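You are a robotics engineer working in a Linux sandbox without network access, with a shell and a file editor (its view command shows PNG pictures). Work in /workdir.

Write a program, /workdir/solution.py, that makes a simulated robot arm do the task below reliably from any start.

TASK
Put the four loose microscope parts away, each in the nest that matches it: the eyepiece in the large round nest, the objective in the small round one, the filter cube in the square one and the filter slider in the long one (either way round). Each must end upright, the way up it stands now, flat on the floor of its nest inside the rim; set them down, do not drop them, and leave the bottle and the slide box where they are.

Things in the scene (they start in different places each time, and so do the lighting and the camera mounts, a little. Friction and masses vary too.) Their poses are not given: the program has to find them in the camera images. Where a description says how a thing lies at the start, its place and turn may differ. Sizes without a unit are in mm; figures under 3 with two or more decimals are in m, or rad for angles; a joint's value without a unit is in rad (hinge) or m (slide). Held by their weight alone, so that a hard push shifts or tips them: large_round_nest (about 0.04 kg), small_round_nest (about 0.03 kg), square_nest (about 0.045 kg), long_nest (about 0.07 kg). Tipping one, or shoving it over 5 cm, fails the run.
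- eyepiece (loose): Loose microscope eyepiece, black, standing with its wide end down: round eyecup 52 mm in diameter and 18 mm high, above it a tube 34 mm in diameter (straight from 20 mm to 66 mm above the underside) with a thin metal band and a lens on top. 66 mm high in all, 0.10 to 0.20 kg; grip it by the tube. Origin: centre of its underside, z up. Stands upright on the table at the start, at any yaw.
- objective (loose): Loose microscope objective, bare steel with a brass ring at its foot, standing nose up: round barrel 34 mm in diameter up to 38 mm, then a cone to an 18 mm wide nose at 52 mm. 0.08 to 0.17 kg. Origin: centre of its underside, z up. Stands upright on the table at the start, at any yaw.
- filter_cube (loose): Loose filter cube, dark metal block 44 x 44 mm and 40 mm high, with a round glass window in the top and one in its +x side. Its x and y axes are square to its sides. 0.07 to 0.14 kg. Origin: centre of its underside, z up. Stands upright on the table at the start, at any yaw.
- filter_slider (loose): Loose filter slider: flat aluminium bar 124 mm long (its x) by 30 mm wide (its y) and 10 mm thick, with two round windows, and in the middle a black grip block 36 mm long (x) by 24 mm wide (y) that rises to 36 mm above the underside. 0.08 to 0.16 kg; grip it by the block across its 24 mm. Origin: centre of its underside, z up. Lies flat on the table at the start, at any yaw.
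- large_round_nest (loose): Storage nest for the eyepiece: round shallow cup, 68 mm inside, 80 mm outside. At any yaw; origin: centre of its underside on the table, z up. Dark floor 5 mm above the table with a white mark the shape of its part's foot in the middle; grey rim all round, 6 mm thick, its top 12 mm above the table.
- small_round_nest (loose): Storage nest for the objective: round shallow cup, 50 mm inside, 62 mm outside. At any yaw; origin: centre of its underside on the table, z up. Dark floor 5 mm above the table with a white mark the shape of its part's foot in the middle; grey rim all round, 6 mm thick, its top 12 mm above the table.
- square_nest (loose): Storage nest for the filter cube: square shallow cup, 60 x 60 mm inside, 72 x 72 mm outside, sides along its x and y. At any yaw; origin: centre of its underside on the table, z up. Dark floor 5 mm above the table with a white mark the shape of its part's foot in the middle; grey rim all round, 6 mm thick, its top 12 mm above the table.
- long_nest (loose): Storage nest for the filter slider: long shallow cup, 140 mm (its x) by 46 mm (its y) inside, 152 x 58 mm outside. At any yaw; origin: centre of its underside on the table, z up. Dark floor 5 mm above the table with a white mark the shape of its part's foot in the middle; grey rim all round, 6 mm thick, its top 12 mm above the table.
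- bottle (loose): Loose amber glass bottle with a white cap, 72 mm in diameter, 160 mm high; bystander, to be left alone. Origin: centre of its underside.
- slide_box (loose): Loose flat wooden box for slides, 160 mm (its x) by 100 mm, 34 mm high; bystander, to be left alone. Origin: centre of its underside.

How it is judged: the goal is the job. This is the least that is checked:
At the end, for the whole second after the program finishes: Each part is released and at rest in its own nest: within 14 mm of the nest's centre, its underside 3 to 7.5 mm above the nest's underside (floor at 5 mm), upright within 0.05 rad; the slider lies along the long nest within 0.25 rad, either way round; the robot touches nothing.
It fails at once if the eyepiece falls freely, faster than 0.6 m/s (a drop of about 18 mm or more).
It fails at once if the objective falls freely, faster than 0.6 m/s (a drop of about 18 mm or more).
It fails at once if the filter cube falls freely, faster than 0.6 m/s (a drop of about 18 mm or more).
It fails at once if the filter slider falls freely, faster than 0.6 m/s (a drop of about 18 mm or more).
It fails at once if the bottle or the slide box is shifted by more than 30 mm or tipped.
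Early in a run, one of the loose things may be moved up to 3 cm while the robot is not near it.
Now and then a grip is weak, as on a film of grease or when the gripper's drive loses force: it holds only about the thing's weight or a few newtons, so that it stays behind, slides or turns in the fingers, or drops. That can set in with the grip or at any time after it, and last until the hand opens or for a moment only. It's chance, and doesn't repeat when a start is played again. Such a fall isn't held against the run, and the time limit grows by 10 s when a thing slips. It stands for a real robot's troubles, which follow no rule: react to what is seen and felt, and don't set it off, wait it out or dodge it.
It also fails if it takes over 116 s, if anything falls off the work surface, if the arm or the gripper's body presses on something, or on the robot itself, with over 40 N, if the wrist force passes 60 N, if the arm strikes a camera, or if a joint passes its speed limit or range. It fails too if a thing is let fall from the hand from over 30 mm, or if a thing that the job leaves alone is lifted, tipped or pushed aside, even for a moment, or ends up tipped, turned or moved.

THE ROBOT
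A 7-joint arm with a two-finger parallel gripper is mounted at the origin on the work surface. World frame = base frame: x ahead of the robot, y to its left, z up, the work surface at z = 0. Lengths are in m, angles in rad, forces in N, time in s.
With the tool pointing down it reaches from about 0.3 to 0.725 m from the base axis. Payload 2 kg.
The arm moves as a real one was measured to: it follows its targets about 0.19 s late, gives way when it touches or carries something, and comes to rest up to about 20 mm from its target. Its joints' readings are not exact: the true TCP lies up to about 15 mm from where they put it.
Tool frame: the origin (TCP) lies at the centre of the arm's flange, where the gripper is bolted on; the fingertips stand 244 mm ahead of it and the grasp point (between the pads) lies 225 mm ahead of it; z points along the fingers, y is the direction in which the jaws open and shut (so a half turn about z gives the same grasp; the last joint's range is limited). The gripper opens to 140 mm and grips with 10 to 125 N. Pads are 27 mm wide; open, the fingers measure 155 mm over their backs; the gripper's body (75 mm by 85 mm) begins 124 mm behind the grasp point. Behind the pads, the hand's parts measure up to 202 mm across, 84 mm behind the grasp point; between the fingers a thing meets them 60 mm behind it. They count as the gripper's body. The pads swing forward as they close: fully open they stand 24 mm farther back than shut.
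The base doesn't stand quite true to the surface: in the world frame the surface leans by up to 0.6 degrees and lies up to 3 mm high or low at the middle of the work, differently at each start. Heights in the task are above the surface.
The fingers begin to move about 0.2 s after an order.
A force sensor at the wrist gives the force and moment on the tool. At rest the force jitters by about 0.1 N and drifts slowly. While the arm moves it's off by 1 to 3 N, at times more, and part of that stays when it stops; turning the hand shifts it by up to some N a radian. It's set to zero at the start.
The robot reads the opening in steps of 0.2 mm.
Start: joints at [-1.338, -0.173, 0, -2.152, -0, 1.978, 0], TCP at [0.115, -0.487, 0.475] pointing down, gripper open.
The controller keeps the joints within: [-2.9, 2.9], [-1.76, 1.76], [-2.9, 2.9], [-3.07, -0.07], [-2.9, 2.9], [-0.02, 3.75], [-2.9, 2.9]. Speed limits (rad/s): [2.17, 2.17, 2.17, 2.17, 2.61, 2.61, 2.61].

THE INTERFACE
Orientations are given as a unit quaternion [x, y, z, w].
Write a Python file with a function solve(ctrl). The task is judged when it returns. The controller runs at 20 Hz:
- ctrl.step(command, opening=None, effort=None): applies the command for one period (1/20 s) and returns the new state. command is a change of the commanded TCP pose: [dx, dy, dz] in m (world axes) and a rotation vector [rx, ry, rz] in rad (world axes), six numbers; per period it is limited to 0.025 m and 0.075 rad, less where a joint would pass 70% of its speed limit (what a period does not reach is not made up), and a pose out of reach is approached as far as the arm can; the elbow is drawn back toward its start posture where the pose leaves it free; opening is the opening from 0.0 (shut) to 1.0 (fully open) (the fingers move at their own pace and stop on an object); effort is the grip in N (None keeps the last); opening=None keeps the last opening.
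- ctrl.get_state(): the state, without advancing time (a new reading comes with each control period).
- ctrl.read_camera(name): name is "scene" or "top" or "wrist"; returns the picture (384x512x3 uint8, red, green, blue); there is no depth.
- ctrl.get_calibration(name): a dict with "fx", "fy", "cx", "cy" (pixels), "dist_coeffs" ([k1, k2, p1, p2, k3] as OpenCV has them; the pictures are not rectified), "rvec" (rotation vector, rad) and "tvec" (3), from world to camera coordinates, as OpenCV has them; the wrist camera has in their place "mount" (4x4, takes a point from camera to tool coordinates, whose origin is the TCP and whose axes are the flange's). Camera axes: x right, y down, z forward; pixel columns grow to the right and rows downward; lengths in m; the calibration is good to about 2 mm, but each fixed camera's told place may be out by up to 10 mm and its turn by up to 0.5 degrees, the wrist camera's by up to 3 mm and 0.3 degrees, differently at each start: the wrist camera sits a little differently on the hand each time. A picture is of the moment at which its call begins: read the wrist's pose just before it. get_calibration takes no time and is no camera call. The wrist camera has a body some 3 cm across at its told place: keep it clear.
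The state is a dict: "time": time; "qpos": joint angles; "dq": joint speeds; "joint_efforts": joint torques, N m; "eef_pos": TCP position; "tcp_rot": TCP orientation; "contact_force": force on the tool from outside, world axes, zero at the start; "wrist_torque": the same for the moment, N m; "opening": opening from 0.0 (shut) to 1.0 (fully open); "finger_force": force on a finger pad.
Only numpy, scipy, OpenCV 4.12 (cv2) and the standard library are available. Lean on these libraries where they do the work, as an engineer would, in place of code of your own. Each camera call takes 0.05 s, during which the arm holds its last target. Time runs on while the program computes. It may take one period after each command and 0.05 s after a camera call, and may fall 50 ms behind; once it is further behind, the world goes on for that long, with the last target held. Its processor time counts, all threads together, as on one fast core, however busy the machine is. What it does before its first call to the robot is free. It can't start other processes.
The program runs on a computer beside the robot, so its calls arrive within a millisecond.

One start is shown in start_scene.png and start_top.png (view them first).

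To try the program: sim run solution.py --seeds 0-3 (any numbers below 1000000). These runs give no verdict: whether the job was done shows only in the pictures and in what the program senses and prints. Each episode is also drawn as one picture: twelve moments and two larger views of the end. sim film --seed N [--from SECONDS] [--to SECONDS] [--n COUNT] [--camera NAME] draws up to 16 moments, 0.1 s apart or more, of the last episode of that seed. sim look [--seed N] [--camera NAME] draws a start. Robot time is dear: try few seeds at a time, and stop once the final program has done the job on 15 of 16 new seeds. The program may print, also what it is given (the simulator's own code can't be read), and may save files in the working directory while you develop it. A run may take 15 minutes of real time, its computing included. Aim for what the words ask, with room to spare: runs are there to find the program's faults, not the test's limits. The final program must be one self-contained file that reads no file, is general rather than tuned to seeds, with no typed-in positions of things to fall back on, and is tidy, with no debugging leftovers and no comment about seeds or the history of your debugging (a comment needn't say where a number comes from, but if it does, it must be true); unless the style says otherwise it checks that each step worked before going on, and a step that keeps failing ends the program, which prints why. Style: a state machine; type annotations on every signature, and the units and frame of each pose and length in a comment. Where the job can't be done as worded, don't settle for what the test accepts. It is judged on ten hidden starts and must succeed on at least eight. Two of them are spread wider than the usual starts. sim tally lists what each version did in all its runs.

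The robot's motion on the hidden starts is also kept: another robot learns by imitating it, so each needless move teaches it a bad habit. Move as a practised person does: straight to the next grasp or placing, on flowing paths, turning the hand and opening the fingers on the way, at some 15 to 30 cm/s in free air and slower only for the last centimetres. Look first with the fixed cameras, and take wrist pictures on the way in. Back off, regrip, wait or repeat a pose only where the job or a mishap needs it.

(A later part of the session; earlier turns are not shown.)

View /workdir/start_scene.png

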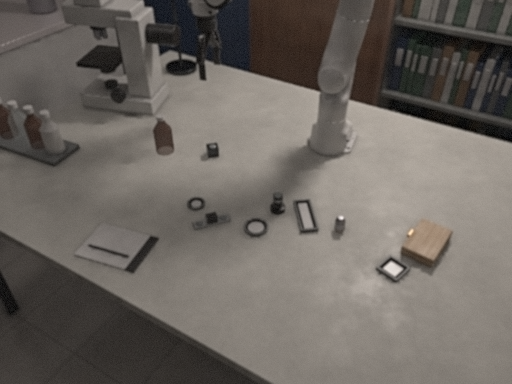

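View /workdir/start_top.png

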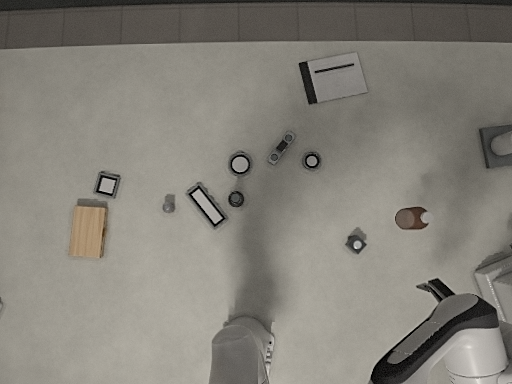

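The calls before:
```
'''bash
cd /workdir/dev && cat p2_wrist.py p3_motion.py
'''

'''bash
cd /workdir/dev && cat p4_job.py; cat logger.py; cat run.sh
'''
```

```text

# ------------------------------------------------------------------------ measuring things with the wrist camera

MAX_GAP = 0.140        # m between the pads when fully open
PAD_HALF_WIDTH = 0.0135  # m, tool x
PAD_THICKNESS = 0.0075   # m, tool y
PAD_LENGTH = 0.065       # m, tool z
TIP = 0.244              # m from the TCP to the shut fingertips, tool z


def tip_reach(gap: float) -> float:
    """Tool z (m) of the fingertips at a gap (m): they swing on 100 mm links and lose 24 mm when fully open."""
    return TIP - 0.0999 + float(np.sqrt(0.01 - (gap / 2 - 0.0049) ** 2))


@dataclass
class Edges:
    """Samples of edges in a thing's own frame: points (m), unit directions along and off the thing, contrasts."""
    points: Array
    along: Array
    outward: Array
    contrast: Array


def visible_edges(shape: Shape, view: View, pose: Array) -> Edges:
    """The edges that the shape, at `pose` in the view's frame, shows to the camera."""
    eye = (view.pose[:3, 3] - pose[:3, 3]) @ pose[:3, :3]
    points, outward, contrast = np.zeros((0, 3)), np.zeros((0, 3)), np.zeros(0)
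    for layer in shape.layers:
        if len(points) and layer.top > layer.bottom and layer.taper == 1.0:
            hull = cv2.convexHull(view.project(transform(pose, layer.corners())).astype(np.float32))
            clear = [cv2.pointPolygonTest(hull, pixel, True) < -1.5
                     for pixel in view.project(transform(pose, points)).tolist()]
            points, outward, contrast = points[clear], outward[clear], contrast[clear]
        if layer.contrast is None:
            continue
        flat, normals = layer.outline.points, layer.outline.normals
        facing = np.einsum("ij,ij->i", eye[:2] - flat, normals)  # positive where the wall's outside faces the camera
        heights, signs = np.full(len(flat), layer.top), np.full(len(flat), layer.contrast)
        if layer.top < layer.bottom:  # a hollow's wall makes one clean edge only where little of it is in sight
            clean = facing > -0.13 * eye[2]
            heights = np.where(facing > 0, layer.bottom, (layer.bottom + layer.top) / 2)
            flat, normals, heights, signs = flat[clean], normals[clean], heights[clean], signs[clean]
        elif layer.top > layer.bottom:  # a wall in sight blurs the contrast at its top, and shows its foot
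            signs[facing > 0] = 0
            foot = (facing * (layer.top - layer.bottom) > 0.003 * eye[2]) & (layer.bottom == 0)
            flat, normals = np.vstack([flat, flat[foot]]), np.vstack([normals, normals[foot]])
            heights, signs = np.r_[heights, np.zeros(foot.sum())], np.r_[signs, np.zeros(foot.sum())]
        points = np.vstack([points, np.c_[flat, heights]])
        outward = np.vstack([outward, np.c_[normals, np.zeros(len(flat))]])
        contrast = np.r_[contrast, signs]
    return Edges(points, np.cross([0.0, 0.0, 1.0], outward), outward, contrast)


@dataclass
class Fit:
    """A measured pose, in the frame of the view it was measured in, and how much of the thing was seen."""
    pose: Array
    support: float      # share of the edge samples in sight at which the picture has an edge
    seen: float         # share of the edge samples that are in sight
    pinning: float      # how many supported samples hold it in the picture direction that is held least


class CloseUp:
    """One wrist picture, searched for the edges of known shapes."""
    FAINT, STRONG = 0.02, 0.05  # brightness steps per px, as shares of the picture's mean
    GAMMA = 2.2                 # edges are placed in linear light, in which the lens blurs them evenly

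    def __init__(self, lens: Lens, picture: Array) -> None:
        grey = cv2.cvtColor(lens.straighten(picture), cv2.COLOR_RGB2GRAY).astype(np.float32)
        self.light = cv2.GaussianBlur(cv2.pow(grey / grey[::4, ::4].mean(), self.GAMMA), (0, 0), 0.7)
        self.level = cv2.pow(self.light, 1 / self.GAMMA)
        self.hidden = np.zeros(grey.shape, np.uint8)
        cv2.rectangle(self.hidden, (0, 0), (511, 383), 1, 7)

    def hide(self, pixels: Array) -> None:
        """Ignore the convex hull of `pixels` and a small border round it."""
        fill_hull(self.hidden, pixels, 1)
        cv2.polylines(self.hidden, [cv2.convexHull(np.clip(pixels, -4000, 4000).astype(np.int32))], True, 1, 5)

    def hide_hand(self, view: View, gap: float) -> None:
        """Ignore the fingers and their links; the view is in the tool frame and `gap` in m."""
        tip, inner = tip_reach(gap), gap / 2
        root = tip - PAD_LENGTH
        pad = list(itertools.product((-PAD_HALF_WIDTH, PAD_HALF_WIDTH), (inner, inner + PAD_THICKNESS), (tip, root)))
        joint = list(itertools.product((-0.018, 0.018), (inner + 0.007, inner + 0.019), (root + 0.002, root - 0.015)))
        links = [(x, y, z) for x in (-0.019, 0.019) for y, z in
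                 ((inner + 0.006, root - 0.012), (inner + 0.033, root - 0.019), (0.066, 0.085), (0.005, 0.085))]
        for solid, side in itertools.product((pad, joint, links), (1, -1)):
            self.hide(view.project(np.array(solid) * [1, side, 1]))

    def hide_thing(self, shape: Shape, view: View, pose: Array) -> None:
        """Ignore a thing at `pose` in the view's frame."""
        for layer in shape.layers:
            self.hide(view.project(transform(pose, layer.corners())))

    def in_sight(self, pixels: Array) -> Array:
        u, v = np.clip(np.round(pixels), 0, (511, 383)).astype(int).T
        return self.hidden[v, u] == 0

    @staticmethod
    def trace(edges: Edges, view: View, pose: Array) -> tuple[Array, Array]:
        """Pixels of the edge samples and the unit outward normals of the edges there."""
        pixels = view.project(transform(pose, edges.points))
        tangents = view.project(transform(pose, edges.points + 1e-4 * edges.along)) - pixels
        normals = tangents[:, ::-1] * [1, -1] / (np.linalg.norm(tangents, axis=1, keepdims=True) + 1e-12)
        across = view.project(transform(pose, edges.points + 1e-4 * edges.outward)) - pixels
        return pixels, normals * np.sign(np.einsum("ij,ij->i", normals, across))[:, None]

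    def search(self, shape: Shape, view: View, pose: Array, radius: float, yaws: Sequence[float]) -> Array:
        """Rough pose of the shape within `radius` (m) of `pose` (world frame), trying it at each of `yaws` (rad)."""
        reach = min(int(radius * view.scale(pose[:3, 3]) / 2), 110)  # the search runs at half size
        border = 2 * reach + 1
        slope_u, slope_v = (cv2.Sobel(self.level, cv2.CV_32F, *axis, scale=1 / 8)[::2, ::2] for axis in ((1, 0), (0, 1)))
        hidden = self.hidden[::2, ::2] > 0
        slope = np.hypot(slope_u, slope_v) + 1e-6
        weight = np.where(hidden, 0, np.clip(slope / self.STRONG - 0.2, 0, 1))
        votes = {}
        for sector in range(12):
            angle = sector * np.pi / 6
            inward = -(slope_u * np.cos(angle) + slope_v * np.sin(angle)) / slope
            vote = cv2.blur(cv2.dilate((weight * np.clip(inward * 4 - 2.8, 0, 1)).astype(np.float32), np.ones((2, 2))),
                            (2, 2), anchor=(0, 0))
            vote[hidden] = 0.3
            votes[sector] = cv2.copyMakeBorder(vote, border, border, border, border, cv2.BORDER_CONSTANT, value=0.3)
        best = (-1.0, pose)
        for yaw in yaws:
            turned = make_pose(pose[:3, 3], yaw)
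            edges = visible_edges(shape, view, turned)
            pixels, normals = self.trace(edges, view, turned)
            corners = np.clip(np.round(pixels / 2).astype(int) + border - reach, 0, (256 + border, 192 + border))
            sectors = np.round(np.arctan2(normals[:, 1], normals[:, 0]) * 6 / np.pi).astype(int)
            total = np.zeros((border, border), np.float32)
            for (u, v), sector, contrast in zip(corners.tolist(), sectors.tolist(), edges.contrast.tolist()):
                window = np.s_[v:v + border, u:u + border]
                brighter, darker = votes[sector % 12][window], votes[(sector + 6) % 12][window]
                total += brighter if contrast > 0 else darker if contrast < 0 else np.maximum(brighter, darker)
            _, score, _, place = cv2.minMaxLoc(total / len(pixels))
            if score > best[0]:
                middle = pose[:3, 3] + [0, 0, edges.points[:, 2].mean()]
                found = view.at_height(view.project(middle) + 2 * (np.array(place) - reach), middle[2])
                best = (score, make_pose(pose[:3, 3] + found - middle, yaw))
        return best[1]

    def fit(self, edges: Edges, view: View, pose: Array, spread: Sequence[float],
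            reaches: Sequence[int] = (5, 3, 2)) -> Fit:
        """Pull `pose` (view's frame) onto the picture's edges, looking `reaches` (px) to each side, pass by pass.

        `spread` is how far off the pose may be along (m) and about (rad) the axes of the view's frame.
        """
        start, prior = pose, np.diag(np.asarray(spread, float) ** -2.0)
        support = seen = pinning = 0.0
        for reach in reaches:
            pixels, normals = self.trace(edges, view, pose)
            usable = self.in_sight(pixels)
            seen = float(usable.mean())
            if usable.sum() < 15:
                return Fit(pose, 0.0, seen, 0.0)
            offsets = np.arange(-reach - 1, reach + 1.5, 0.5)
            lines = (pixels[:, None] + normals[:, None] * offsets[:, None]).astype(np.float32)
            profiles = cv2.remap(self.light, lines, None, cv2.INTER_LINEAR, borderMode=cv2.BORDER_REPLICATE)
            steps, offsets = profiles[:, :-2] - profiles[:, 2:], offsets[1:-1]
            steps = np.where(edges.contrast[:, None] == 0, np.abs(steps), steps * edges.contrast[:, None])
            before, here, after = steps[:, :-2], steps[:, 1:-1], steps[:, 2:]
            boost = 1 / (self.GAMMA * np.maximum(profiles[:, 2:-2], 0.04) ** 0.75)  # so that edges in shade count too
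            merit = np.where((here >= before) & (here > after), np.sqrt(np.maximum(here * boost, 0)), 0)
            pick = np.arange(len(pixels)), np.argmax(merit * np.exp(-(offsets[1:-1] / reach) ** 2), axis=1)
            bend = np.minimum(before[pick] - 2 * here[pick] + after[pick], -1e-6)
            misses = offsets[1:-1][pick[1]] + np.clip(0.25 * (before[pick] - after[pick]) / bend, -0.3, 0.3)
            strength = merit[pick] ** 2 * usable
            sharp = np.clip((strength - self.FAINT / 2) / self.STRONG, 0, 1)
            arms = edges.points @ pose[:3, :3].T
            shifts = np.stack([np.einsum("ij,ij->i", view.project(arms + pose[:3, 3] + 1e-5 * axis) - pixels, normals)
                               for axis in np.eye(3)], axis=1) / 1e-5
            jacobian, step = np.c_[shifts, np.cross(arms, shifts)], np.zeros(6)
            for softness in (0.5 * reach, 0.35 * reach, 0.25 * reach):
                weights = sharp / (1 + ((misses - jacobian @ step) / softness) ** 2)
                step = np.linalg.solve((jacobian.T * weights) @ jacobian + prior,
                                       jacobian.T @ (weights * misses) - prior @ difference(pose, start))
            agreed = (np.abs(misses - jacobian @ step) < 1.0) & (strength > self.FAINT)
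            support = float(agreed.sum() / usable.sum())
            pinning = float(np.linalg.eigvalsh(normals[agreed].T @ normals[agreed])[0])
            pose = nudged(pose, step)
        return Fit(pose, support, seen, pinning)

    def measure(self, shape: Shape, view: View, pose: Array, spread: Sequence[float], may_lean: bool = False) -> Fit:
        """Fit a shape near `pose` (view's frame), which is about upright there and may be off by `spread` (see `fit`).

        Like edges lie close together, so a poor fit is tried again nearer and farther, and tilted if it `may_lean`.
        """
        edges = visible_edges(shape, view, pose)
        best = self.fit(edges, view, pose, spread)
        if not 0 < best.support < 0.85:
            return best
        top = transform(pose, np.array([0, 0, shape.size[2]]))
        ray = (top - view.pose[:3, 3]) / length(top - view.pose[:3, 3])
        for farther in (-0.006, 0.006):
            fit = self.fit(edges, view, nudged(pose, np.r_[farther * ray, np.zeros(3)]), spread)
            best = fit if fit.support > best.support + 0.08 else best
        if may_lean:
            tilted = [turned_about(pose, top, 0.16 * np.array([np.cos(bearing), np.sin(bearing), 0.0]))
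                      for bearing in np.arange(8) * np.pi / 4]
            loose = (0.01, 0.01, 0.005, 0.05, 0.05, spread[5])
            fit = max((self.fit(visible_edges(shape, view, start), view, start, loose) for start in tilted),
                      key=lambda fit: fit.support)
            best = fit if fit.support > best.support + 0.15 else best
        return best


def true_mount(lens: Lens, mount: Array, picture: Array, gap: float) -> Array:
    """The wrist camera's pose (tool frame), corrected by where it sees the pads' edges at `gap` (m)."""
    tip, inner, half = tip_reach(gap), gap / 2, PAD_HALF_WIDTH
    side, outer = half - 0.001, inner + PAD_THICKNESS  # the long edges show 1 mm inside the pad's full width
    runs = [((-half + 0.002, inner, tip), (half - 0.002, inner, tip), (0, -1, 0)),
            ((-half, inner + 0.001, tip), (-half, inner + PAD_THICKNESS - 0.002, tip), (-1, 0, 0)),
            ((-side, outer, tip - 0.005), (-side, outer, tip - 0.05), (-1, 0, 0)),
            ((side, inner, tip - 0.003), (side, inner, tip - 0.035), (1, 0, 0))]
    samples = [(np.linspace(start, end, 14) * flip, np.tile(np.array(outward) * flip, (14, 1)),
                np.tile(np.subtract(end, start) * flip, (14, 1)))
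               for start, end, outward in runs for flip in ([1, 1, 1], [1, -1, 1])]
    points, outward, along = (np.vstack(column) for column in zip(*samples))
    edges = Edges(points - mount[:3, 3], along / np.linalg.norm(along, axis=1, keepdims=True), outward,
                  -np.ones(len(points)))
    pivot = make_pose(mount[:3, 3])
    fit = CloseUp(lens, picture).fit(edges, View(lens, mount), pivot, [0.003] * 3 + [0.003] * 3, (12, 8, 4, 3, 2))
    return pivot @ np.linalg.inv(fit.pose) @ mount if fit.support > 0.5 else mount


# ------------------------------------------------------------------------------------------------------ the arm
# A "station" is where the hand is when it points straight down: [x, y, z] of the shut fingertips (m, world frame)
# and the yaw of the tool's x axis (rad, not wrapped).

PERIOD = 0.05       # s
GRIP_FORCE = 40.0   # N
FINGER_SPEED = 0.11  # m/s of gap
DOWN = np.diag([1.0, -1.0, -1.0, 1.0])


def tool_pose(station: Array) -> Array:
    """Pose of the tool (world frame) at a station."""
    return make_pose(station[:3] + [0, 0, TIP], station[3]) @ DOWN


# The arm's links as modified Denavit-Hartenberg rows (m, m, rad); they reproduce the TCP readings.
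LINKS = ((0, 0.333, 0), (0, 0, -np.pi / 2), (0, 0.316, np.pi / 2), (0.0825, 0, np.pi / 2),
         (-0.0825, 0.384, -np.pi / 2), (0, 0, np.pi / 2), (0.088, 0.107, np.pi / 2))
# The arm behaves like springs and dampers with dry friction; these values were fitted to recorded motion.
JOINT_STIFFNESS = np.diag([52.0, 13.0, 53.0, 27.0, 40.0, 12.7, 7.9])  # N m/rad
JOINT_DAMPING = np.diag([9.1, 4.0, 7.4, 6.2, 3.3, 1.8, 1.1])          # N m s/rad
JOINT_FRICTION = np.array([0.55, 0.96, 0.54, 0.84, 1.07, 0.42, 0.54])  # N m
TOOL_STIFFNESS = np.diag([336.0] * 3 + [24.0] * 3)                    # N/m and N m/rad
TOOL_DAMPING = np.diag([35.0] * 3 + [3.7] * 3)                        # N s/m and N m s/rad
JOINT_INERTIA = np.diag([0.2] * 4 + [0.06] * 3)                       # kg m^2
TOOL_MASS = np.diag([5.1] * 3 + [0.0] * 3)                            # kg


def jacobian_at(joints: Array) -> Array:
    """6x7 matrix from joint speeds (rad/s) to the TCP's velocity (m/s, rad/s; world axes)."""
    frame, axes, origins = np.eye(4), [], []
    for (a, d, twist), angle in zip(LINKS, joints):
        frame = frame @ nudged(np.eye(4), np.array([a, 0.0, 0.0, twist, 0.0, 0.0])) @ make_pose([0, 0, d], angle)
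        axes.append(frame[:3, 2])
        origins.append(frame[:3, 3])
    return np.vstack([np.cross(axes, frame[:3, 3] - origins).T, np.transpose(axes)])


class Arm:
    """Makes the fingertips follow stations in spite of the arm's drag, friction and sag."""
    EASE = 0.11             # s, time constant with which the hand is led after the stations asked for
    DELAY = 0.10            # s by which the arm answers late
    GAIN, RATE = 0.6, 1.5   # feedback on the fingertips' place: proportional, and integral (1/s)
    TURN_RATE = 1.0         # 1/s, integral feedback on the hand's attitude

    def __init__(self, ctrl: Any) -> None:
        self.ctrl = ctrl
        self.read(ctrl.get_state())
        self.commanded = self.pose.copy()                  # tool pose the controller holds, world frame
        self.target = np.r_[self.tips, yaw_of(self.pose)]  # last station asked for
        self.trail = [np.r_[self.time, self.target]]       # recent times (s) and the stations it was led to then
        self.velocity = np.zeros(4)                        # of that leading, m/s and rad/s
        self.trim = np.zeros(6)                            # integral feedback: m and rad, world axes
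        self.error = np.zeros(6)                           # expected less measured: m and rad, world axes
        self.rubbing = np.zeros(7)                         # share of each joint's friction being pushed against
        self.wanted_gap = self.ordered_gap = self.gap      # m

    def read(self, state: dict[str, Any]) -> None:
        self.time = float(state["time"])
        self.pose = make_pose(state["eef_pos"])  # tool, world frame
        self.pose[:3, :3] = Rotation.from_quat(state["tcp_rot"]).as_matrix()
        self.tips = self.pose[:3, 3] + TIP * self.pose[:3, 2]  # m, world frame
        self.gap = state["opening"] * MAX_GAP                  # m
        self.force = np.array(state["contact_force"])          # N, world axes
        self.squeeze = float(state["finger_force"])            # N
        self.joints, self.joint_speeds = np.array(state["qpos"]), np.array(state["dq"])  # rad, rad/s

    def expected(self) -> Array:
        """The station at which the hand should be now."""
        times, *columns = np.transpose(self.trail)
        return np.array([np.interp(self.time - self.DELAY, times, column) for column in columns])

    def lead(self, velocity: Array, acceleration: Array) -> Array:
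        """How far (m, rad; world axes) the command must run ahead for a station's velocity and acceleration."""
        velocity, acceleration = (np.insert(rate, 3, (0.0, 0.0)) for rate in (velocity, acceleration))
        jacobian = jacobian_at(self.joints)
        inverse = np.linalg.pinv(jacobian, 1e-2)
        speeds = self.joint_speeds + inverse @ (velocity - jacobian @ self.joint_speeds)  # keeps the elbow's drift
        self.rubbing += 0.6 * (np.tanh(speeds / 0.015) - self.rubbing)
        torques = ((JOINT_DAMPING + jacobian.T @ TOOL_DAMPING @ jacobian) @ speeds
                   + 0.9 * (JOINT_INERTIA @ inverse + jacobian.T @ TOOL_MASS) @ acceleration
                   + 0.85 * JOINT_FRICTION * self.rubbing)
        return jacobian @ np.linalg.solve(JOINT_STIFFNESS + jacobian.T @ TOOL_STIFFNESS @ jacobian, torques)

    def step(self, station: Array, touching: bool = False, ahead: float = 0.0) -> None:
        """Head for one period for a station that is due `ahead` (s) after that period.

        While the hand is `touching` something, the feedback does not build up.
        """
        elapsed = float(np.clip(self.time + ahead - self.trail[-1][0], PERIOD / 2, 2 * PERIOD))
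        if not touching:
            expected = self.expected()
            self.error = np.r_[expected[:3] - self.tips, difference(tool_pose(expected), self.pose)[3:]]
            self.trim += elapsed * np.repeat([self.RATE, self.TURN_RATE], 3) * self.error
            limits = np.repeat([0.025, 0.05], 3)
            self.trim = np.clip(self.trim, -limits, limits)
        led = self.trail[-1][1:]
        velocity = (station - led) / (self.EASE + elapsed)
        led = led + velocity * elapsed
        self.target, self.trail = station.copy(), self.trail[-7:] + [np.r_[self.time + ahead, led]]
        wanted = nudged(tool_pose(led), np.r_[np.zeros(3), self.trim[3:]])
        wanted[:3, 3] = led[:3] + self.trim[:3] + self.GAIN * self.error[:3] - TIP * wanted[:3, 2]
        wanted = nudged(wanted, self.lead(velocity, (velocity - self.velocity) / elapsed))
        self.velocity = velocity
        command = difference(wanted, self.commanded)
        command[:3] *= min(1.0, 0.024 / (length(command[:3]) + 1e-9))
        command[3:] *= min(1.0, 0.074 / (length(command[3:]) + 1e-9))
        self.commanded = nudged(self.commanded, command)
        most = FINGER_SPEED * max(elapsed, PERIOD)
        self.ordered_gap += float(np.clip(self.wanted_gap - self.ordered_gap, -most, most))
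        self.read(self.ctrl.step(command, self.ordered_gap / MAX_GAP, GRIP_FORCE))

    def halt(self) -> Array:
        """Give up what is left of the motion; returns the station at which the hand now is."""
        self.target = self.expected()
        self.target[2], self.error[2] = self.tips[2], 0.0
        self.trail, self.velocity = [np.r_[self.time - PERIOD, self.target]], np.zeros(4)
        return self.target

    def open_to(self, gap: float) -> None:
        """Let the fingers open from where they really are to `gap` (m)."""
        self.wanted_gap, self.ordered_gap = gap, max(self.ordered_gap, self.gap)

    def picture(self, camera: str) -> Array:
        picture = self.ctrl.read_camera(camera)
        self.read(self.ctrl.get_state())
        return picture


# -------------------------------------------------------------------------------------------------------- paths

CRUISE_SPEED = 0.27  # m/s
LIFT_SPEED = 0.17    # m/s
CREEP_SPEED = 0.025  # m/s
TURN_SPEED = 0.95    # rad/s
BLEND = 0.035        # m of extra height that rounding off a corner uses up
WRIST_RANGE = 2.3    # rad the hand may be turned from pointing its x axis away from the base
INNER_RADIUS = 0.34  # m from the base axis that paths keep outside of
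OUTER_RADIUS = 0.70  # m from the base axis beyond which nothing is put down by choice


def discs(shape: Shape, pose: Array) -> Array:
    """Upright cylinders that cover a thing; rows of x, y, radius and top (m, the pose's frame)."""
    x, y, height = shape.size
    if not shape.symmetry:
        return np.array([[pose[0, 3], pose[1, 3], x / 2, pose[2, 3] + height]])
    counts = np.ceil(np.array([x, y]) / 0.025).astype(int)
    cell = np.array([x, y]) / counts
    centres = (np.indices(counts).reshape(2, -1).T + 0.5) * cell - [x / 2, y / 2]
    tops = transform(pose, np.c_[centres, np.full(len(centres), height)])
    return np.c_[tops[:, :2], np.full(len(tops), length(cell) / 2), tops[:, 2]]


def hand_boxes(gap: float, load: Shape | None = None, hang: float = 0.0) -> Array:
    """Boxes that cover the hand; rows of half size along tool x and y, and height above the fingertips (m).

    The hand is at `gap` (m), and the underside of its `load`, if any, is `hang` (m) below the fingertips.
    """
    boxes = [(PAD_HALF_WIDTH, gap / 2 + PAD_THICKNESS, 0.0), (0.02, gap / 2 + 0.031, 0.055),
             (0.025, max(gap / 2 + 0.031, 0.07), 0.09), (0.038, 0.065, 0.135), (0.1, 0.065, 0.2)]
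    return np.array(boxes + ([(load.size[0] / 2, load.size[1] / 2, -hang)] if load else []))


def side_gaps(stations: Array, boxes: Array, obstacles: Array) -> Array:
    """Level distance (m) from each box of the hand to each obstacle disc, by station, box and disc."""
    dx, dy = (obstacles[:, axis] - stations[:, axis, None] for axis in (0, 1))
    cos, sin = np.cos(stations[:, 3:]), np.sin(stations[:, 3:])
    along = np.abs(dx * cos + dy * sin)[:, None] - boxes[:, :1]
    across = np.abs(dy * cos - dx * sin)[:, None] - boxes[:, 1:2]
    return np.hypot(np.maximum(along, 0), np.maximum(across, 0)) - obstacles[:, 2]


def clearance(stations: Array, boxes: Array, obstacles: Array) -> Array:
    """Least level distance (m), by station, between the hand and the obstacles that reach up to it."""
    level = stations[:, 2, None, None] + boxes[:, 2:] < obstacles[:, 3] + 0.006
    return np.where(level, side_gaps(stations, boxes, obstacles), 1.0).min(axis=(1, 2))


def arch(start: Array, goal: Array, boxes: Array, obstacles: Array, rise: float, fall: float) -> Array:
    """Stations from above `start` to above `goal`: as straight and as low as the base and the obstacles allow.

    The arch begins at height `rise` or more and ends at height `fall` or more (m, world frame).
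    """
    share = np.linspace(0, 1, 33)
    stations = start + np.outer(share, goal - start)
    radii = np.linalg.norm(stations[:, :2], axis=1)
    inner = min(INNER_RADIUS, radii[0], radii[-1])
    middle = stations[16, :2] / radii[16]
    stations[:, :2] += np.outer(4 * share * (1 - share), middle) * max(0.0, inner - radii.min())
    ends = np.minimum(share, 1 - share) * length((goal - start)[:2])
    near = side_gaps(stations, boxes, obstacles) < np.minimum(0.02 + 0.4 * ends, 0.05)[:, None, None]
    heights = np.where(near, obstacles[:, 3] - boxes[:, 2:] + 0.025, -1.0).max(axis=(1, 2))
    heights[[0, -1]] = np.maximum(heights[[0, -1]], (rise, fall))
    for first, last in itertools.combinations(range(0, len(share), 2), 2):  # pull it taut over the high points
        span = slice(first, last + 1)
        heights[span] = np.maximum(heights[span], np.linspace(heights[first], heights[last], last - first + 1))
    stations[:, 2] = heights
    return stations


class Move:
    """A smooth run up, across and down to a goal station; the goal may shift and the pace ease on the way."""
    TICK = 0.01  # s between samples

    def __init__(self, start: Array, across: Array, goal: Array, overrun: float = 0.0) -> None:
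        """`across` holds the stations between the two upright legs; it creeps on for `overrun` (m) below the goal."""
        down = np.linspace(across[-1], goal, 16)
        stations = np.vstack([start, across, down[1:], goal - [0, 0, overrun, 0]])
        speeds = np.r_[LIFT_SPEED, np.full(len(across) - 1, CRUISE_SPEED),
                       np.minimum(CREEP_SPEED + 2.5 * np.abs(down[:-1, 2] - goal[2]), LIFT_SPEED), CREEP_SPEED]
        legs = np.diff(stations, axis=0)
        durations = np.maximum(np.linalg.norm(legs[:, :3], axis=1) / speeds, np.abs(legs[:, 3]) / TURN_SPEED)
        half = 0.33  # s, half the span of the two running means that round off the corners
        times = half + np.r_[0, np.cumsum(durations + 1e-6)]
        self.times = np.arange(0, times[-1] + half, self.TICK)
        samples = np.stack([np.interp(self.times, times, column) for column in stations.T], axis=1)
        self.samples = uniform_filter1d(uniform_filter1d(samples, 41, 0, mode="nearest"), 25, 0, mode="nearest")
        self.lifted_at, self.arrives_at = times[1], times[len(across)]  # s on the move's own clock
        self.planned, self.goal, self.overrun = goal.copy(), goal.copy(), overrun
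        self.shift = np.zeros((2, 4))  # the goal's shift through two smoothing stages
        self.clock, self.pace, self.wanted_pace = 0.05, 1.0, 1.0
        self.driven_to = 0.0  # s, the robot's time up to which it has been followed

    @property
    def finished(self) -> bool:
        return self.clock >= self.times[-1] - 0.1

    @property
    def pending(self) -> Array:
        """The part of the goal's shift (m and rad, as a station) that the run has not yet taken up."""
        return self.goal - self.planned - self.shift[1]

    def advance(self, seconds: float) -> Array:
        """The station to head for `seconds` later."""
        for _ in range(round(seconds / 0.005)):
            self.pace += (self.wanted_pace - self.pace) * 0.005 / 0.08
            self.clock += self.pace * 0.005
            if self.clock > self.lifted_at:
                self.shift += (np.array([self.goal - self.planned, self.shift[0]]) - self.shift) * 0.005 / 0.1
        return np.array([np.interp(self.clock, self.times, column) for column in self.samples.T]) + self.shift[1]
```

```text

# ------------------------------------------------------------------------------------------------------ the job

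@dataclass(eq=False)
class Thing:
    """What is known of one thing on the table."""
    shape: Shape
    mapped: Array | None            # pose in the map frame; None once the robot has moved it
    measured: Array | None = None   # pose in the world frame, from the wrist camera
    extent: Array | None = None     # m, as the first top picture showed it (bystanders only)
    refuted: bool = False           # the last wrist picture that should have shown it there did not


@dataclass(eq=False)
class Errand:
    """One part to put away."""
    part: Shape
    nest: Shape
    width: float        # m between the pads when they hold it
    grip_height: float  # m from its underside up to the fingertips
    grip_turn: float    # rad between hand yaws that give the same grip; 0 if any will do
    tries: int = 0
    aimed: bool = False  # it was inside its nest's rim when the fingers last let go of it
    done: bool = False


class State(Enum):
    SURVEY = auto()
    CHOOSE = auto()
    REACH = auto()
    GRIP = auto()
    CARRY = auto()
    SET_DOWN = auto()
    RELEASE = auto()
    FIND = auto()
    LEAVE = auto()
    DONE = auto()


APPROACH_PLAY = 0.036  # m by which the fingers are wider than a part as they come down round it
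RELEASE_PLAY = 0.026   # m by which they open to let go of it
TOUCH_FORCE = 3.5      # N
CRASH_FORCE = 15.0     # N
WEAK_SQUEEZE = 20.0    # N on a pad, below which a grip is not trusted
MAX_LEAN = 0.07        # rad; a part that measures less is standing flat
MAX_TRIES = 5


class Job:
    """The state machine; each state is a method that returns the next state."""

    def __init__(self, ctrl: Any) -> None:
        self.calibrations = {name: ctrl.get_calibration(name) for name in ("top", "scene", "wrist")}
        self.lenses = {name: Lens(calibration) for name, calibration in self.calibrations.items()}
        self.arm = Arm(ctrl)
        self.hand_view = View(self.lenses["wrist"], np.array(self.calibrations["wrist"]["mount"]))  # tool frame
        self.errands = [Errand(EYEPIECE, LARGE_NEST, 0.034, 0.028, 0.0),
                        Errand(OBJECTIVE, SMALL_NEST, 0.034, 0.018, 0.0),
                        Errand(CUBE, SQUARE_NEST, 0.044, 0.016, np.pi / 2),
                        Errand(SLIDER, LONG_NEST, 0.024, 0.017, np.pi)]
        self.errand = self.errands[0]
        self.things: dict[Shape, Thing] = {}
        self.offsets: dict[Shape, tuple[Array, Array]] = {}  # place (m, map frame), and world less map there (m)
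        self.grip_yaw = 0.0              # rad, world frame
        self.gripped_at = np.zeros(4)    # station at which the part was gripped
        self.in_hand = np.eye(4)         # pose of the held part, tool frame
        self.as_gripped = np.eye(4)      # the same just after gripping it
        self.surface: float | None = None  # m, world frame: height the part is being lowered to, until it is felt
        self.doubts = 0                  # pictures in a row that did not show the held part where it was
        self.hold_support = 1.0          # share of its edges that showed just after gripping it
        self.beside: Shape | None = None  # the part that stands between the open fingers

    def run(self) -> None:
        handlers = {State.SURVEY: self.survey, State.CHOOSE: self.choose, State.REACH: self.reach,
                    State.GRIP: self.grip, State.CARRY: self.carry, State.SET_DOWN: self.set_down,
                    State.RELEASE: self.release, State.FIND: self.find, State.LEAVE: self.leave}
        state = State.SURVEY
        while state is not State.DONE:
            state = handlers[state]()

    def say(self, message: str) -> None:
        print(f"{self.arm.time:5.1f} s  {message}")

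    # ---- what is where

    def where(self, shape: Shape) -> Array:
        """Best guess at a thing's pose (world frame)."""
        thing = self.things[shape]
        if thing.measured is not None:
            return thing.measured
        return nudged(thing.mapped, np.r_[self.offset_at(thing.mapped[:3, 3]), np.zeros(3)])

    def offset_at(self, place: Array) -> Array:
        """World less map frame (m) near a place (m), from the things that both cameras have seen."""
        total, weight = np.zeros(3), np.array([0.2, 0.2, 0.01])
        for known, offset in self.offsets.values():
            closeness = np.exp(-(length((known - place)[:2]) / 0.35) ** 2)
            total, weight = total + closeness * offset, weight + closeness
        return total / weight

    def obstacles(self, *but: Shape) -> Array:
        """Discs (world frame) that cover every thing but those named."""
        return np.vstack([discs(shape, self.where(shape)) for shape in self.things if shape not in but])

    def overview(self, camera: str) -> Overview:
        return Overview(self.calibrations[camera], self.lenses[camera], self.arm.picture(camera))

    def notice_moves(self) -> None:
        """Follow anything that the top camera clearly shows to have been moved."""
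        top = self.overview("top")
        bystanders = top.bystanders()
        for shape, thing in self.things.items():
            if thing.measured is not None:
                continue
            if thing.extent is not None:
                pose, extent = bystanders.get(shape, (thing.mapped, thing.extent))
                clear = np.abs(extent - thing.extent).max() < 0.008  # or else the arm hides some of it
            else:
                score, pose = top.match(shape, thing.mapped[:3, 3], [yaw_of(thing.mapped)], 0.035)
                clear = score > 0.8
            if clear and 0.012 < length((pose - thing.mapped)[:3, 3]) < 0.045:
                self.say(f"the {shape.name} has been moved")
                thing.mapped = pose

    def close_up(self) -> tuple[CloseUp, Array]:
        """A wrist picture with the hand blanked out, and the tool's pose (world frame) when it was taken."""
        tool, gap = self.arm.pose, self.arm.gap
        picture = CloseUp(self.hand_view.lens, self.arm.picture("wrist"))
        picture.hide_hand(self.hand_view, gap)
        return picture, tool

    def world_view(self, tool: Array) -> View:
        return View(self.hand_view.lens, tool @ self.hand_view.pose)

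    def in_view(self, shape: Shape) -> bool:
        """Whether a thing should be inside the wrist picture now."""
        u, v = self.world_view(self.arm.pose).project(self.where(shape)[:3, 3])
        return 30 < u < 482 and 30 < v < 354

    def sight(self, shape: Shape, picture: CloseUp, tool: Array, radius: float = 0.0, any_yaw: bool = False) -> bool:
        """Measure a standing thing in a wrist picture, searching `radius` (m) round where it is thought to be."""
        view, guess, thing = self.world_view(tool), self.where(shape), self.things[shape]
        if radius:
            yaws = yaw_of(guess) + (shape.yaws(0.12) if any_yaw else np.zeros(1))
            rough = picture.search(shape, view, guess, radius, yaws)
            spread = (0.02, 0.02, 0.004 if self.offsets else 0.008, 0.01, 0.01, 0.1)
            fit = picture.measure(shape, view, rough, spread, may_lean=thing.mapped is None)
            pair = (self.errand.part, self.errand.nest)  # once gripped, a part may be where its nest is
            excused = pair if shape in pair and self.things[pair[0]].mapped is None else (shape,)
            rival = min(length((self.where(other) - fit.pose)[:2, 3]) for other in self.things if other not in excused)
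            good = fit.seen > 0.25 and fit.support > max(shape.proof, 1.05 - 0.6 * fit.seen) and rival > 0.025
        else:
            spread = (0.003, 0.003, 0.0012, 0.01, 0.01, 0.02)
            fit = picture.measure(shape, view, guess, spread)
            good = fit.seen > 0.15 and fit.support > max(min(shape.proof, 0.6) - 0.06, 0.85 - 0.5 * fit.seen)
            thing.refuted |= fit.seen > 0.3 and fit.support < 0.57 * shape.proof
        good = good and fit.pinning > 3.5
        if good:
            thing.measured = fit.pose if lean_of(fit.pose) > MAX_LEAN else make_pose(fit.pose[:3, 3], yaw_of(fit.pose))
            thing.refuted = False
            if thing.mapped is not None:
                self.offsets[shape] = (thing.mapped[:3, 3], (fit.pose - thing.mapped)[:3, 3])
        return good

    def track(self, shape: Shape, picture: CloseUp, tool: Array, stalled: float = 0.0) -> bool:
        """Measure a thing afresh, searching the wider for it the longer (s) the hand has `stalled` waiting for it."""
        view, guess, known = self.world_view(tool), self.where(shape), self.things[shape].measured is not None
        if known and self.sight(shape, picture, tool):
            return True
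        showing = picture.in_sight(view.project(transform(guess, visible_edges(shape, view, guess).points))).mean()
        if showing < (0.5 if known else 0.3) and not stalled:
            return False
        return self.sight(shape, picture, tool, 0.055 + 0.03 * stalled, any_yaw=stalled > 0.5)

    def check_hold(self, picture: CloseUp, tool: Array) -> bool:
        """Measure the held part and blank it out of the picture; false if it has moved in the fingers."""
        part, view = self.errand.part, self.hand_view
        edges = visible_edges(part, view, self.in_hand)
        still = picture.fit(edges, view, self.in_hand, [1e-4] * 6, (2,))
        support = still.support
        if support < 0.75 * self.hold_support:
            slips = [(down, 0.0) for down in (-0.012, -0.006, 0.0, 0.006, 0.013, 0.02)] + [(0.0, 0.15), (0.0, -0.15)]
            pads = np.array([0.0, 0.0, TIP - 0.01])  # m, tool frame
            starts = [make_pose([0.0, 0.0, down]) @ turned_about(self.in_hand, pads, np.array([0.0, turn, 0.0]))
                      for down, turn in slips]
            fit = max((picture.fit(edges, view, start, (0.003, 0.0005, 0.004, 0.003, 0.05, 0.005))
                       for start in starts), key=lambda fit: fit.support)
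            if fit.support > max(part.proof, support + 0.15):
                self.in_hand, support = fit.pose, fit.support
        self.doubts = 0 if support > 0.55 * self.hold_support else self.doubts + 1
        if not self.doubts:
            self.things[part].measured = tool @ self.in_hand
        picture.hide_thing(part, view, self.in_hand)
        ends = np.array([[0, 0, 0], [0, 0, part.size[2]]])
        shifts = view.project(transform(self.in_hand, ends)) - view.project(transform(self.as_gripped, ends))  # px
        turn = length(difference(self.in_hand, self.as_gripped)[3:])
        return self.doubts < 3 and np.abs(shifts).max() < 5.0 and turn < 0.1

    def is_seated(self) -> bool:
        """Whether the errand's part, as last measured, stands on its nest's floor well inside the rim."""
        part, pose = self.errand.part, np.linalg.inv(self.where(self.errand.nest)) @ self.where(self.errand.part)
        if part.symmetry:
            foot = np.c_[part.layers[0].outline.corners, np.zeros(4)]
            off = float((np.abs(transform(pose, foot)[:, :2]) - np.array(part.size[:2]) / 2).max())
        else:
            off = length(pose[:2, 3])
        self.say(f"DBG {part.name} off {off * 1000:.1f} {(pose[:3, 3] * 1000).round(1)}")
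        return off < 0.0065 and lean_of(pose) < MAX_LEAN

    # ---- choosing stations

    def stations_at(self, pose: Array, turn: float, height: float) -> Array:
        """All stations `height` (m) above a pose (world frame) that are turned from it by multiples of `turn` (rad)."""
        bearing = np.arctan2(pose[1, 3], pose[0, 3])
        yaws = (yaw_of(pose) if turn else self.arm.target[3]) + (turn or np.pi / 12) * np.arange(-24, 25)
        yaws = yaws[np.abs(yaws - bearing) < WRIST_RANGE]
        return np.c_[np.tile(pose[:3, 3] + [0, 0, height], (len(yaws), 1)), yaws]

    @staticmethod
    def effort(starts: Array, goals: Array) -> Array:
        """Rough time (s) from each start station to each goal station, with a dislike of turning the hand."""
        legs = goals[None] - starts[:, None]
        turn = np.abs(legs[..., 3])
        twist = goals[:, 3] - np.arctan2(goals[:, 1], goals[:, 0])
        return (np.maximum(np.linalg.norm(legs[..., :2], axis=2) / CRUISE_SPEED, turn / TURN_SPEED)
                + 0.3 * turn + 0.08 * twist ** 2)

    def crowding(self, stations: Array, gap: float, errand: Errand) -> Array:
        """Penalty (s), by station, for bringing the hand at `gap` (m) close to things other than the errand's."""
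        room = clearance(stations, hand_boxes(gap), self.obstacles(errand.part, errand.nest))
        return 6.0 * np.maximum(1 - room / 0.035, 0) ** 2

    def placings(self, errand: Errand) -> tuple[Array, Array]:
        """The stations at which the part would stand in its nest, and their penalties (s)."""
        stations = self.stations_at(self.where(errand.nest), errand.grip_turn, NEST_FLOOR + errand.grip_height)
        return stations, self.crowding(stations, errand.width + RELEASE_PLAY, errand)

    def best_grip(self, errand: Errand) -> tuple[float, float]:
        """Cost (s) of running an errand now, and the hand's yaw (rad, world frame) to grip at."""
        grips = self.stations_at(self.where(errand.part), errand.grip_turn, errand.grip_height)
        placings, penalties = self.placings(errand)
        costs = (self.effort(self.arm.target[None], grips)[0] + self.crowding(grips, errand.width + APPROACH_PLAY, errand)
                 + (self.effort(grips, placings) + penalties).min(axis=1))
        return float(costs.min()), float(grips[costs.argmin(), 3])

    def tour(self, errands: Sequence[Errand]) -> float:
        """Travel time (s) from the first errand's nest through all the other errands, in the order given."""
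        stops = [self.where(shape)[:2, 3] for errand in errands for shape in (errand.part, errand.nest)][1:]
        return float(np.linalg.norm(np.diff(stops, axis=0), axis=1).sum()) / CRUISE_SPEED

    def grip_station(self) -> Array:
        """The station at which to close on the part."""
        pose, turn = self.where(self.errand.part), self.errand.grip_turn
        yaw = self.grip_yaw + (wrap(yaw_of(pose) - self.grip_yaw, turn) if turn else 0.0)
        middle = transform(pose, np.array([0, 0, self.errand.grip_height + 0.01]))  # of the stretch the pads hold
        return np.r_[middle - [0, 0, 0.01], yaw]

    def station_for(self, place: Array, yaw: float) -> Array:
        """The station, at `yaw` (rad), that brings the held part's underside to `place` (m, world frame)."""
        return np.r_[place - (tool_pose(np.r_[0.0, 0.0, 0.0, yaw]) @ self.in_hand)[:3, 3], yaw]

    def nest_station(self, yaw: float) -> Array:
        """The station, near `yaw` (rad), at which the held part stands in the middle of its nest."""
        nest, turn = self.where(self.errand.nest), self.errand.grip_turn
        if turn:
            yaw += wrap(yaw_of(nest) - yaw - yaw_of(DOWN @ self.in_hand), turn)
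< truncated lines 267-342 >
...EST_FLOOR
                    if not sighted and stalled > 0.2:  # the part hides its nest, so stand a little aside
                        move.goal[:2] += 0.035 * arm.pose[:2, 0]
            self.funnel(move, move.goal[2] + 0.012, 0.003 + 0.002 * stalled, sighted)
            stalled += PERIOD * (move.wanted_pace < 0.2 or move.finished)
            if stalled > 2.5:
                self.say(f"could not bring the {errand.part.name} down as planned")
                if rescuing and not move.finished:
                    raise JobError(f"the {errand.part.name} can be set down nowhere")
                return State.RELEASE if move.finished else State.SET_DOWN

    # ---- the states

    def survey(self) -> State:
        """Find everything with the fixed cameras, and correct the wrist camera's mount."""
        self.hand_view.pose = true_mount(self.hand_view.lens, self.hand_view.pose, self.arm.picture("wrist"), self.arm.gap)
        shapes = [shape for errand in self.errands for shape in (errand.part, errand.nest)]
        for _ in range(3):
            scene, top = self.overview("scene"), self.overview("top")
            self.things = {shape: Thing(shape, pose) for shape, pose in survey(top, scene, shapes).items()}
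            self.things |= {shape: Thing(shape, pose, extent=extent) for shape, (pose, extent) in top.bystanders().items()}
            missing = [shape.name for shape in (*shapes, BOTTLE, SLIDE_BOX) if shape not in self.things]
            if not missing:
                self.arm.step(self.arm.target)
                return State.CHOOSE
        raise JobError(f"the fixed cameras do not show the {', '.join(missing)}")

    def choose(self) -> State:
        """Pick the errand that begins the shortest uncrowded round of those that are left."""
        left = [errand for errand in self.errands if not errand.done]
        if not left:
            return State.LEAVE
        if self.errand.tries and not self.errand.done:
            left = [self.errand]  # see it through first
        grips = {errand: self.best_grip(errand) for errand in left}
        self.errand = min(itertools.permutations(left), key=lambda order: grips[order[0]][0] + self.tour(order))[0]
        self.grip_yaw = grips[self.errand][1]
        return State.REACH

    def reach(self) -> State:
        """Bring the open fingers down round the part, steering by the wrist camera."""
        arm, errand, part = self.arm, self.errand, self.errand.part
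        errand.tries += 1
        if errand.tries > MAX_TRIES:
            raise JobError(f"the {part.name} is still not in its nest after {MAX_TRIES} tries")
        start, goal, gap = arm.target, self.grip_station(), errand.width + APPROACH_PLAY
        mouth = part.size[2] - errand.grip_height + 0.008  # m above the goal at which the fingers are level with it
        sighted = self.beside is part and length((goal - start)[:2]) < 0.012 and abs(goal[3] - start[3]) < 0.2
        if sighted:
            across = np.array([start, np.r_[goal[:2], start[2], goal[3]]])
        else:
            across = arch(start, goal, hand_boxes(gap), self.obstacles(), self.clear_height(), goal[2] + mouth + BLEND + 0.01)
        move, stalled, rest = Move(start, across, goal), 0.0, arm.force[2]
        for tick in itertools.count():
            if move.clock > move.lifted_at - 0.2:
                arm.wanted_gap = gap
            above = arm.target[2] - move.goal[2]
            self.drive(move, look := tick % 3 == 2 and above > 0.008 and self.in_view(part)
                       and move.clock > move.arrives_at - 1.2)
            if look:
                picture, tool = self.close_up()
                if self.track(part, picture, tool, stalled) if above > mouth else self.sight(part, picture, tool):
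                    sighted, move.goal = True, self.grip_station()
                if self.things[errand.nest].measured is None and self.in_view(errand.nest):
                    picture.hide_thing(part, self.world_view(tool), self.where(part))
                    self.track(errand.nest, picture, tool)
            self.funnel(move, move.goal[2] + mouth, 0.006 + 0.002 * stalled, sighted and not self.things[part].refuted)
            stalled += PERIOD * (move.wanted_pace < 0.2 or move.finished)
            self.beside = part if above < mouth else None
            if stalled > 1.5 or arm.force[2] - rest > CRASH_FORCE / 2:
                self.say(f"could not get the fingers round the {part.name}")
                return State.FIND
            if move.clock > move.arrives_at and abs(above) < 0.004 and length(move.pending[:3]) < 0.003:
                self.move = move
                return State.GRIP

    def grip(self) -> State:
        """Close the fingers, and check the hold by their gap and force and by the wrist camera."""
        arm, errand = self.arm, self.errand
        arm.wanted_gap, deadline, gaps = 0.0, arm.time + 1.5, [MAX_GAP, MAX_GAP]
        self.drive(self.move)
        self.notice_moves()
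        while arm.time < deadline:
            gaps.append(arm.gap)
            arm.step(self.move.advance(PERIOD), touching=arm.gap < errand.width + 0.004)
            before = gaps[-1] if arm.squeeze > 0.6 * GRIP_FORCE else gaps[-3]
            if arm.gap < errand.width + 0.004 and before - arm.gap < 0.001:
                break
        self.things[errand.part].mapped, errand.aimed = None, False
        if not -0.005 < arm.gap - errand.width < 0.004:
            self.say(f"the fingers closed to {arm.gap * 1000:.0f} mm on the {errand.part.name}")
            return State.FIND
        if arm.squeeze < WEAK_SQUEEZE:
            self.say(f"the fingers press the {errand.part.name} with only {arm.squeeze:.0f} N")
            self.let_go()
            return State.REACH
        picture, tool = self.close_up()
        guess = np.linalg.inv(tool) @ self.where(errand.part)
        guess = turned_about(guess, np.array([0.0, 0.0, TIP]), np.array([-np.arcsin(guess[1, 2]), 0.0, 0.0]))
        guess[1, 3] = 0.0  # the jaws have straightened and centred it
        fit = picture.measure(errand.part, self.hand_view, guess, (0.003, 0.002, 0.0015, 0.01, 0.01, 0.05),
                              may_lean=errand.tries > 1)
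        self.in_hand = self.as_gripped = fit.pose if fit.support > 0.4 else guess
        self.gripped_at, self.doubts, self.hold_support = arm.target, 0, fit.support
        return State.CARRY

    def carry(self) -> State:
        """Take the part to its nest and lower it onto the floor."""
        arm, errand, start = self.arm, self.errand, self.arm.target
        stations, penalties = self.placings(errand)
        yaw = stations[np.argmin(self.effort(start[None], stations)[0] + penalties), 3]
        goal = self.nest_station(yaw)
        boxes = hand_boxes(errand.width, errand.part, self.in_hand[2, 3] - TIP)
        heading = (goal - start)[:2] / max(length((goal - start)[:2]), 0.01)
        blind = max(heading @ [np.cos(yaw), np.sin(yaw)], 0.0)  # with the camera trailing, the nest shows only from higher up
        across = arch(start, goal, boxes, self.obstacles(errand.part), start[2] + BLEND + 0.005,
                      goal[2] + BLEND + 0.02 + 0.03 * blind)
        return self.lower(Move(start, across, goal, overrun=0.016), yaw)

    def set_down(self) -> State:
        """Stand a badly held part on the table to be gripped afresh: where it was, or on the nearest free spot."""
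        errand, start = self.errand, self.arm.target
        if length(self.arm.tips[:2] - self.gripped_at[:2]) < 0.012:
            self.surface = (tool_pose(self.gripped_at) @ self.as_gripped)[2, 3]
            goal = self.gripped_at + [0, 0, self.in_hand[2, 3] - self.as_gripped[2, 3], 0]
            across = np.array([start, np.r_[goal[:2], start[2], goal[3]]])
        else:
            self.surface = self.offset_at(start[:3])[2]
            height = self.station_for(np.r_[start[:2], self.surface], start[3])[2]
            steps = np.linspace(-0.12, 0.12, 17)
            spots = np.array([[start[0] + dx, start[1] + dy, height, start[3]] for dx in steps for dy in steps])
            boxes = hand_boxes(errand.width + APPROACH_PLAY, errand.part, self.in_hand[2, 3] - TIP)
            obstacles, radii = self.obstacles(errand.part), np.linalg.norm(spots[:, :2], axis=1)
            faults = (np.maximum(0.018 - clearance(spots, boxes, obstacles), 0)
                      + np.abs(radii - np.clip(radii, INNER_RADIUS, OUTER_RADIUS)))
            goal = spots[np.argmin(np.linalg.norm(spots[:, :2] - start[:2], axis=1) + 10 * faults)]
            across = arch(start, goal, boxes, obstacles, start[2], min(start[2], goal[2] + BLEND))
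        slid = max(self.in_hand[2, 3] - self.as_gripped[2, 3], 0.0)
        return self.lower(Move(start, across, goal, overrun=slid + 0.007), None)

    def let_go(self) -> None:
        """Stop, and open the fingers where the hand is."""
        arm, station = self.arm, self.arm.halt()
        arm.open_to(max(self.errand.width, arm.gap) + RELEASE_PLAY)
        deadline = arm.time + 1.5
        while arm.gap < min(arm.wanted_gap, MAX_GAP) - 0.008:
            if arm.time > deadline:
                raise JobError(f"the fingers do not let go of the {self.errand.part.name}")
            arm.step(station, touching=True)
        self.beside = self.errand.part

    def release(self) -> State:
        """Take the load off the part, open the fingers, and check where it stands."""
        errand, held = self.errand, self.arm.pose @ self.in_hand
        if self.surface is not None:  # it was not felt to land, as a weak grip slides down over it
            held[2, 3] = max(held[2, 3], self.surface)
        self.things[errand.part].measured = make_pose(held[:3, 3], yaw_of(held))
        errand.aimed = self.is_seated()
        self.let_go()
        for _ in range(3):  # it may still be settling
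            picture, tool = self.close_up()
            if self.sight(errand.part, picture, tool) or self.sight(errand.part, picture, tool, 0.02):
                break
            self.arm.step(self.arm.target, touching=True)
        else:
            self.say(f"the {errand.part.name} does not show between the fingers")
            return State.FIND
        picture.hide_thing(errand.part, self.world_view(tool), self.where(errand.part))
        ok = self.sight(errand.nest, picture, tool)
        errand.done = errand.aimed and self.is_seated()
        self.say(f"DBG nest {ok} {self.dbg}")
        self.say(f"the {errand.part.name} is {'in its nest' if errand.done else 'down, but not in its nest'}")
        return State.CHOOSE

    def find(self) -> State:
        """Look for a lost part from above where it was last seen, and failing that with the fixed cameras."""
        arm, errand, thing = self.arm, self.errand, self.things[self.errand.part]
        if arm.gap > 0.4 * errand.width and arm.wanted_gap == 0.0:
            self.let_go()
        place = self.where(errand.part)[:3, 3].copy()
        place[2] = self.offset_at(place)[2]
        thing.measured, self.beside = make_pose(place, yaw_of(self.where(errand.part))), errand.part
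        for attempt in range(2):
            yaw = arm.target[3]
            self.travel(np.r_[self.where(errand.part)[:3, 3] + [0.04 * np.cos(yaw), 0.04 * np.sin(yaw), 0.11], yaw],
                        errand.width + APPROACH_PLAY)
            picture, tool = self.close_up()
            if self.sight(errand.part, picture, tool, 0.1, any_yaw=True):
                picture.hide_thing(errand.part, self.world_view(tool), self.where(errand.part))
                if self.in_view(errand.nest):
                    self.sight(errand.nest, picture, tool, 0.03)
                errand.done = errand.aimed and self.is_seated()
                return State.CHOOSE
            if attempt == 0 and not self.search_table():
                break
        raise JobError(f"the {errand.part.name} is not to be seen standing upright; it may have fallen over")

    def search_table(self) -> bool:
        """Move the arm out of the fixed cameras' way and look for the errand's part with them."""
        part = self.errand.part
        bearing = np.arctan2(*self.where(part)[1::-1, 3])
        bearing -= np.copysign(0.9, bearing)
        self.travel(np.array([0.4 * np.cos(bearing), 0.4 * np.sin(bearing), 0.22, bearing]), self.arm.wanted_gap)
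        wanted = [shape for errand in self.errands if not errand.done for shape in (errand.part, errand.nest)]
        pose = survey(self.overview("top"), self.overview("scene"), wanted).get(part)
        if pose is not None:
            self.things[part].measured = nudged(pose, np.r_[self.offset_at(pose[:3, 3]), np.zeros(3)])
        return pose is not None

    def leave(self) -> State:
        """Lift the hand clear of the last part."""
        self.travel(np.r_[self.arm.target[:2], self.clear_height(), self.arm.target[3]], self.arm.wanted_gap)
        self.say("all four parts are in their nests")
        return State.DONE


def solve(ctrl: Any) -> None:
    """Do the job, or print why it could not be done."""
    try:
        Job(ctrl).run()
    except JobError as error:
        print(f"stopped: {error}")

# ---- development logging
import pickle as _pk, time as _tm, traceback as _tb, zlib as _z
_solve=solve
class _Rec:
    def __init__(s,c): s.c=c; s.log=[]; s.pics=[]; s.fits=[]; s.cal={}; s.job=None; s.ev=[]
    def get_calibration(s,n): s.cal[n]=s.c.get_calibration(n); return s.cal[n]
    def get_state(s): return s.c.get_state()
    def read_camera(s,n):
        st=s.c.get_state(); p=s.c.read_camera(n); s.pics.append((n,st,p)); return p
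    def step(s,*a):
        st=s.c.step(*a); arm=s.job.arm
        s.log.append(dict(st,target=arm.target.copy(),error=arm.error.copy(),trim=arm.trim.copy(),cmd=np.array(a[0]),og=a[1])); return st
def solve(ctrl):
    r=_Rec(ctrl)
    oi=Job.__init__
    def init(self,c): r.job=self; oi(self,c)
    Job.__init__=init
    of=CloseUp.fit
    def fit(self,e,v,p,*a,**k):
        f=of(self,e,v,p,*a,**k); r.fits.append(dict(pic=len(r.pics)-1,pose=f.pose,guess=p,support=f.support,seen=f.seen,px=v.project(transform(f.pose,e.points)),hand=v is r.job.hand_view)); return f
    CloseUp.fit=fit
    for n in [x.name.lower() for x in State if x is not State.DONE]:
        def mk(n,o):
            def w(self): r.ev.append((self.arm.time,n,self.errand.part.name,len(r.pics))); return o(self)
            return w
        setattr(Job,n,mk(n,getattr(Job,n)))
    try: _solve(r)
    except Exception: print(_tb.format_exc()[-900:])
    finally:
        h='%04x'%(_z.crc32(np.array(r.cal['top']['tvec']).tobytes())&0xffff); print('log',h)
        _pk.dump(dict(log=r.log,pics=[(n,s,cv2.imencode('.jpg',p,[cv2.IMWRITE_JPEG_QUALITY,98])[1]) for n,s,p in r.pics],fits=r.fits,cal=r.cal,ev=r.ev,mount=r.job.hand_view.pose),open(f'/workdir/dev/logs/{h}.pkl','wb'))
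cd /workdir; sim run ${2:-dev/logged.py} --seeds $1 | grep -v -E "is in its nest|drawn|printed:" | sed -e 's/  peaks.*: {/  {/'
```

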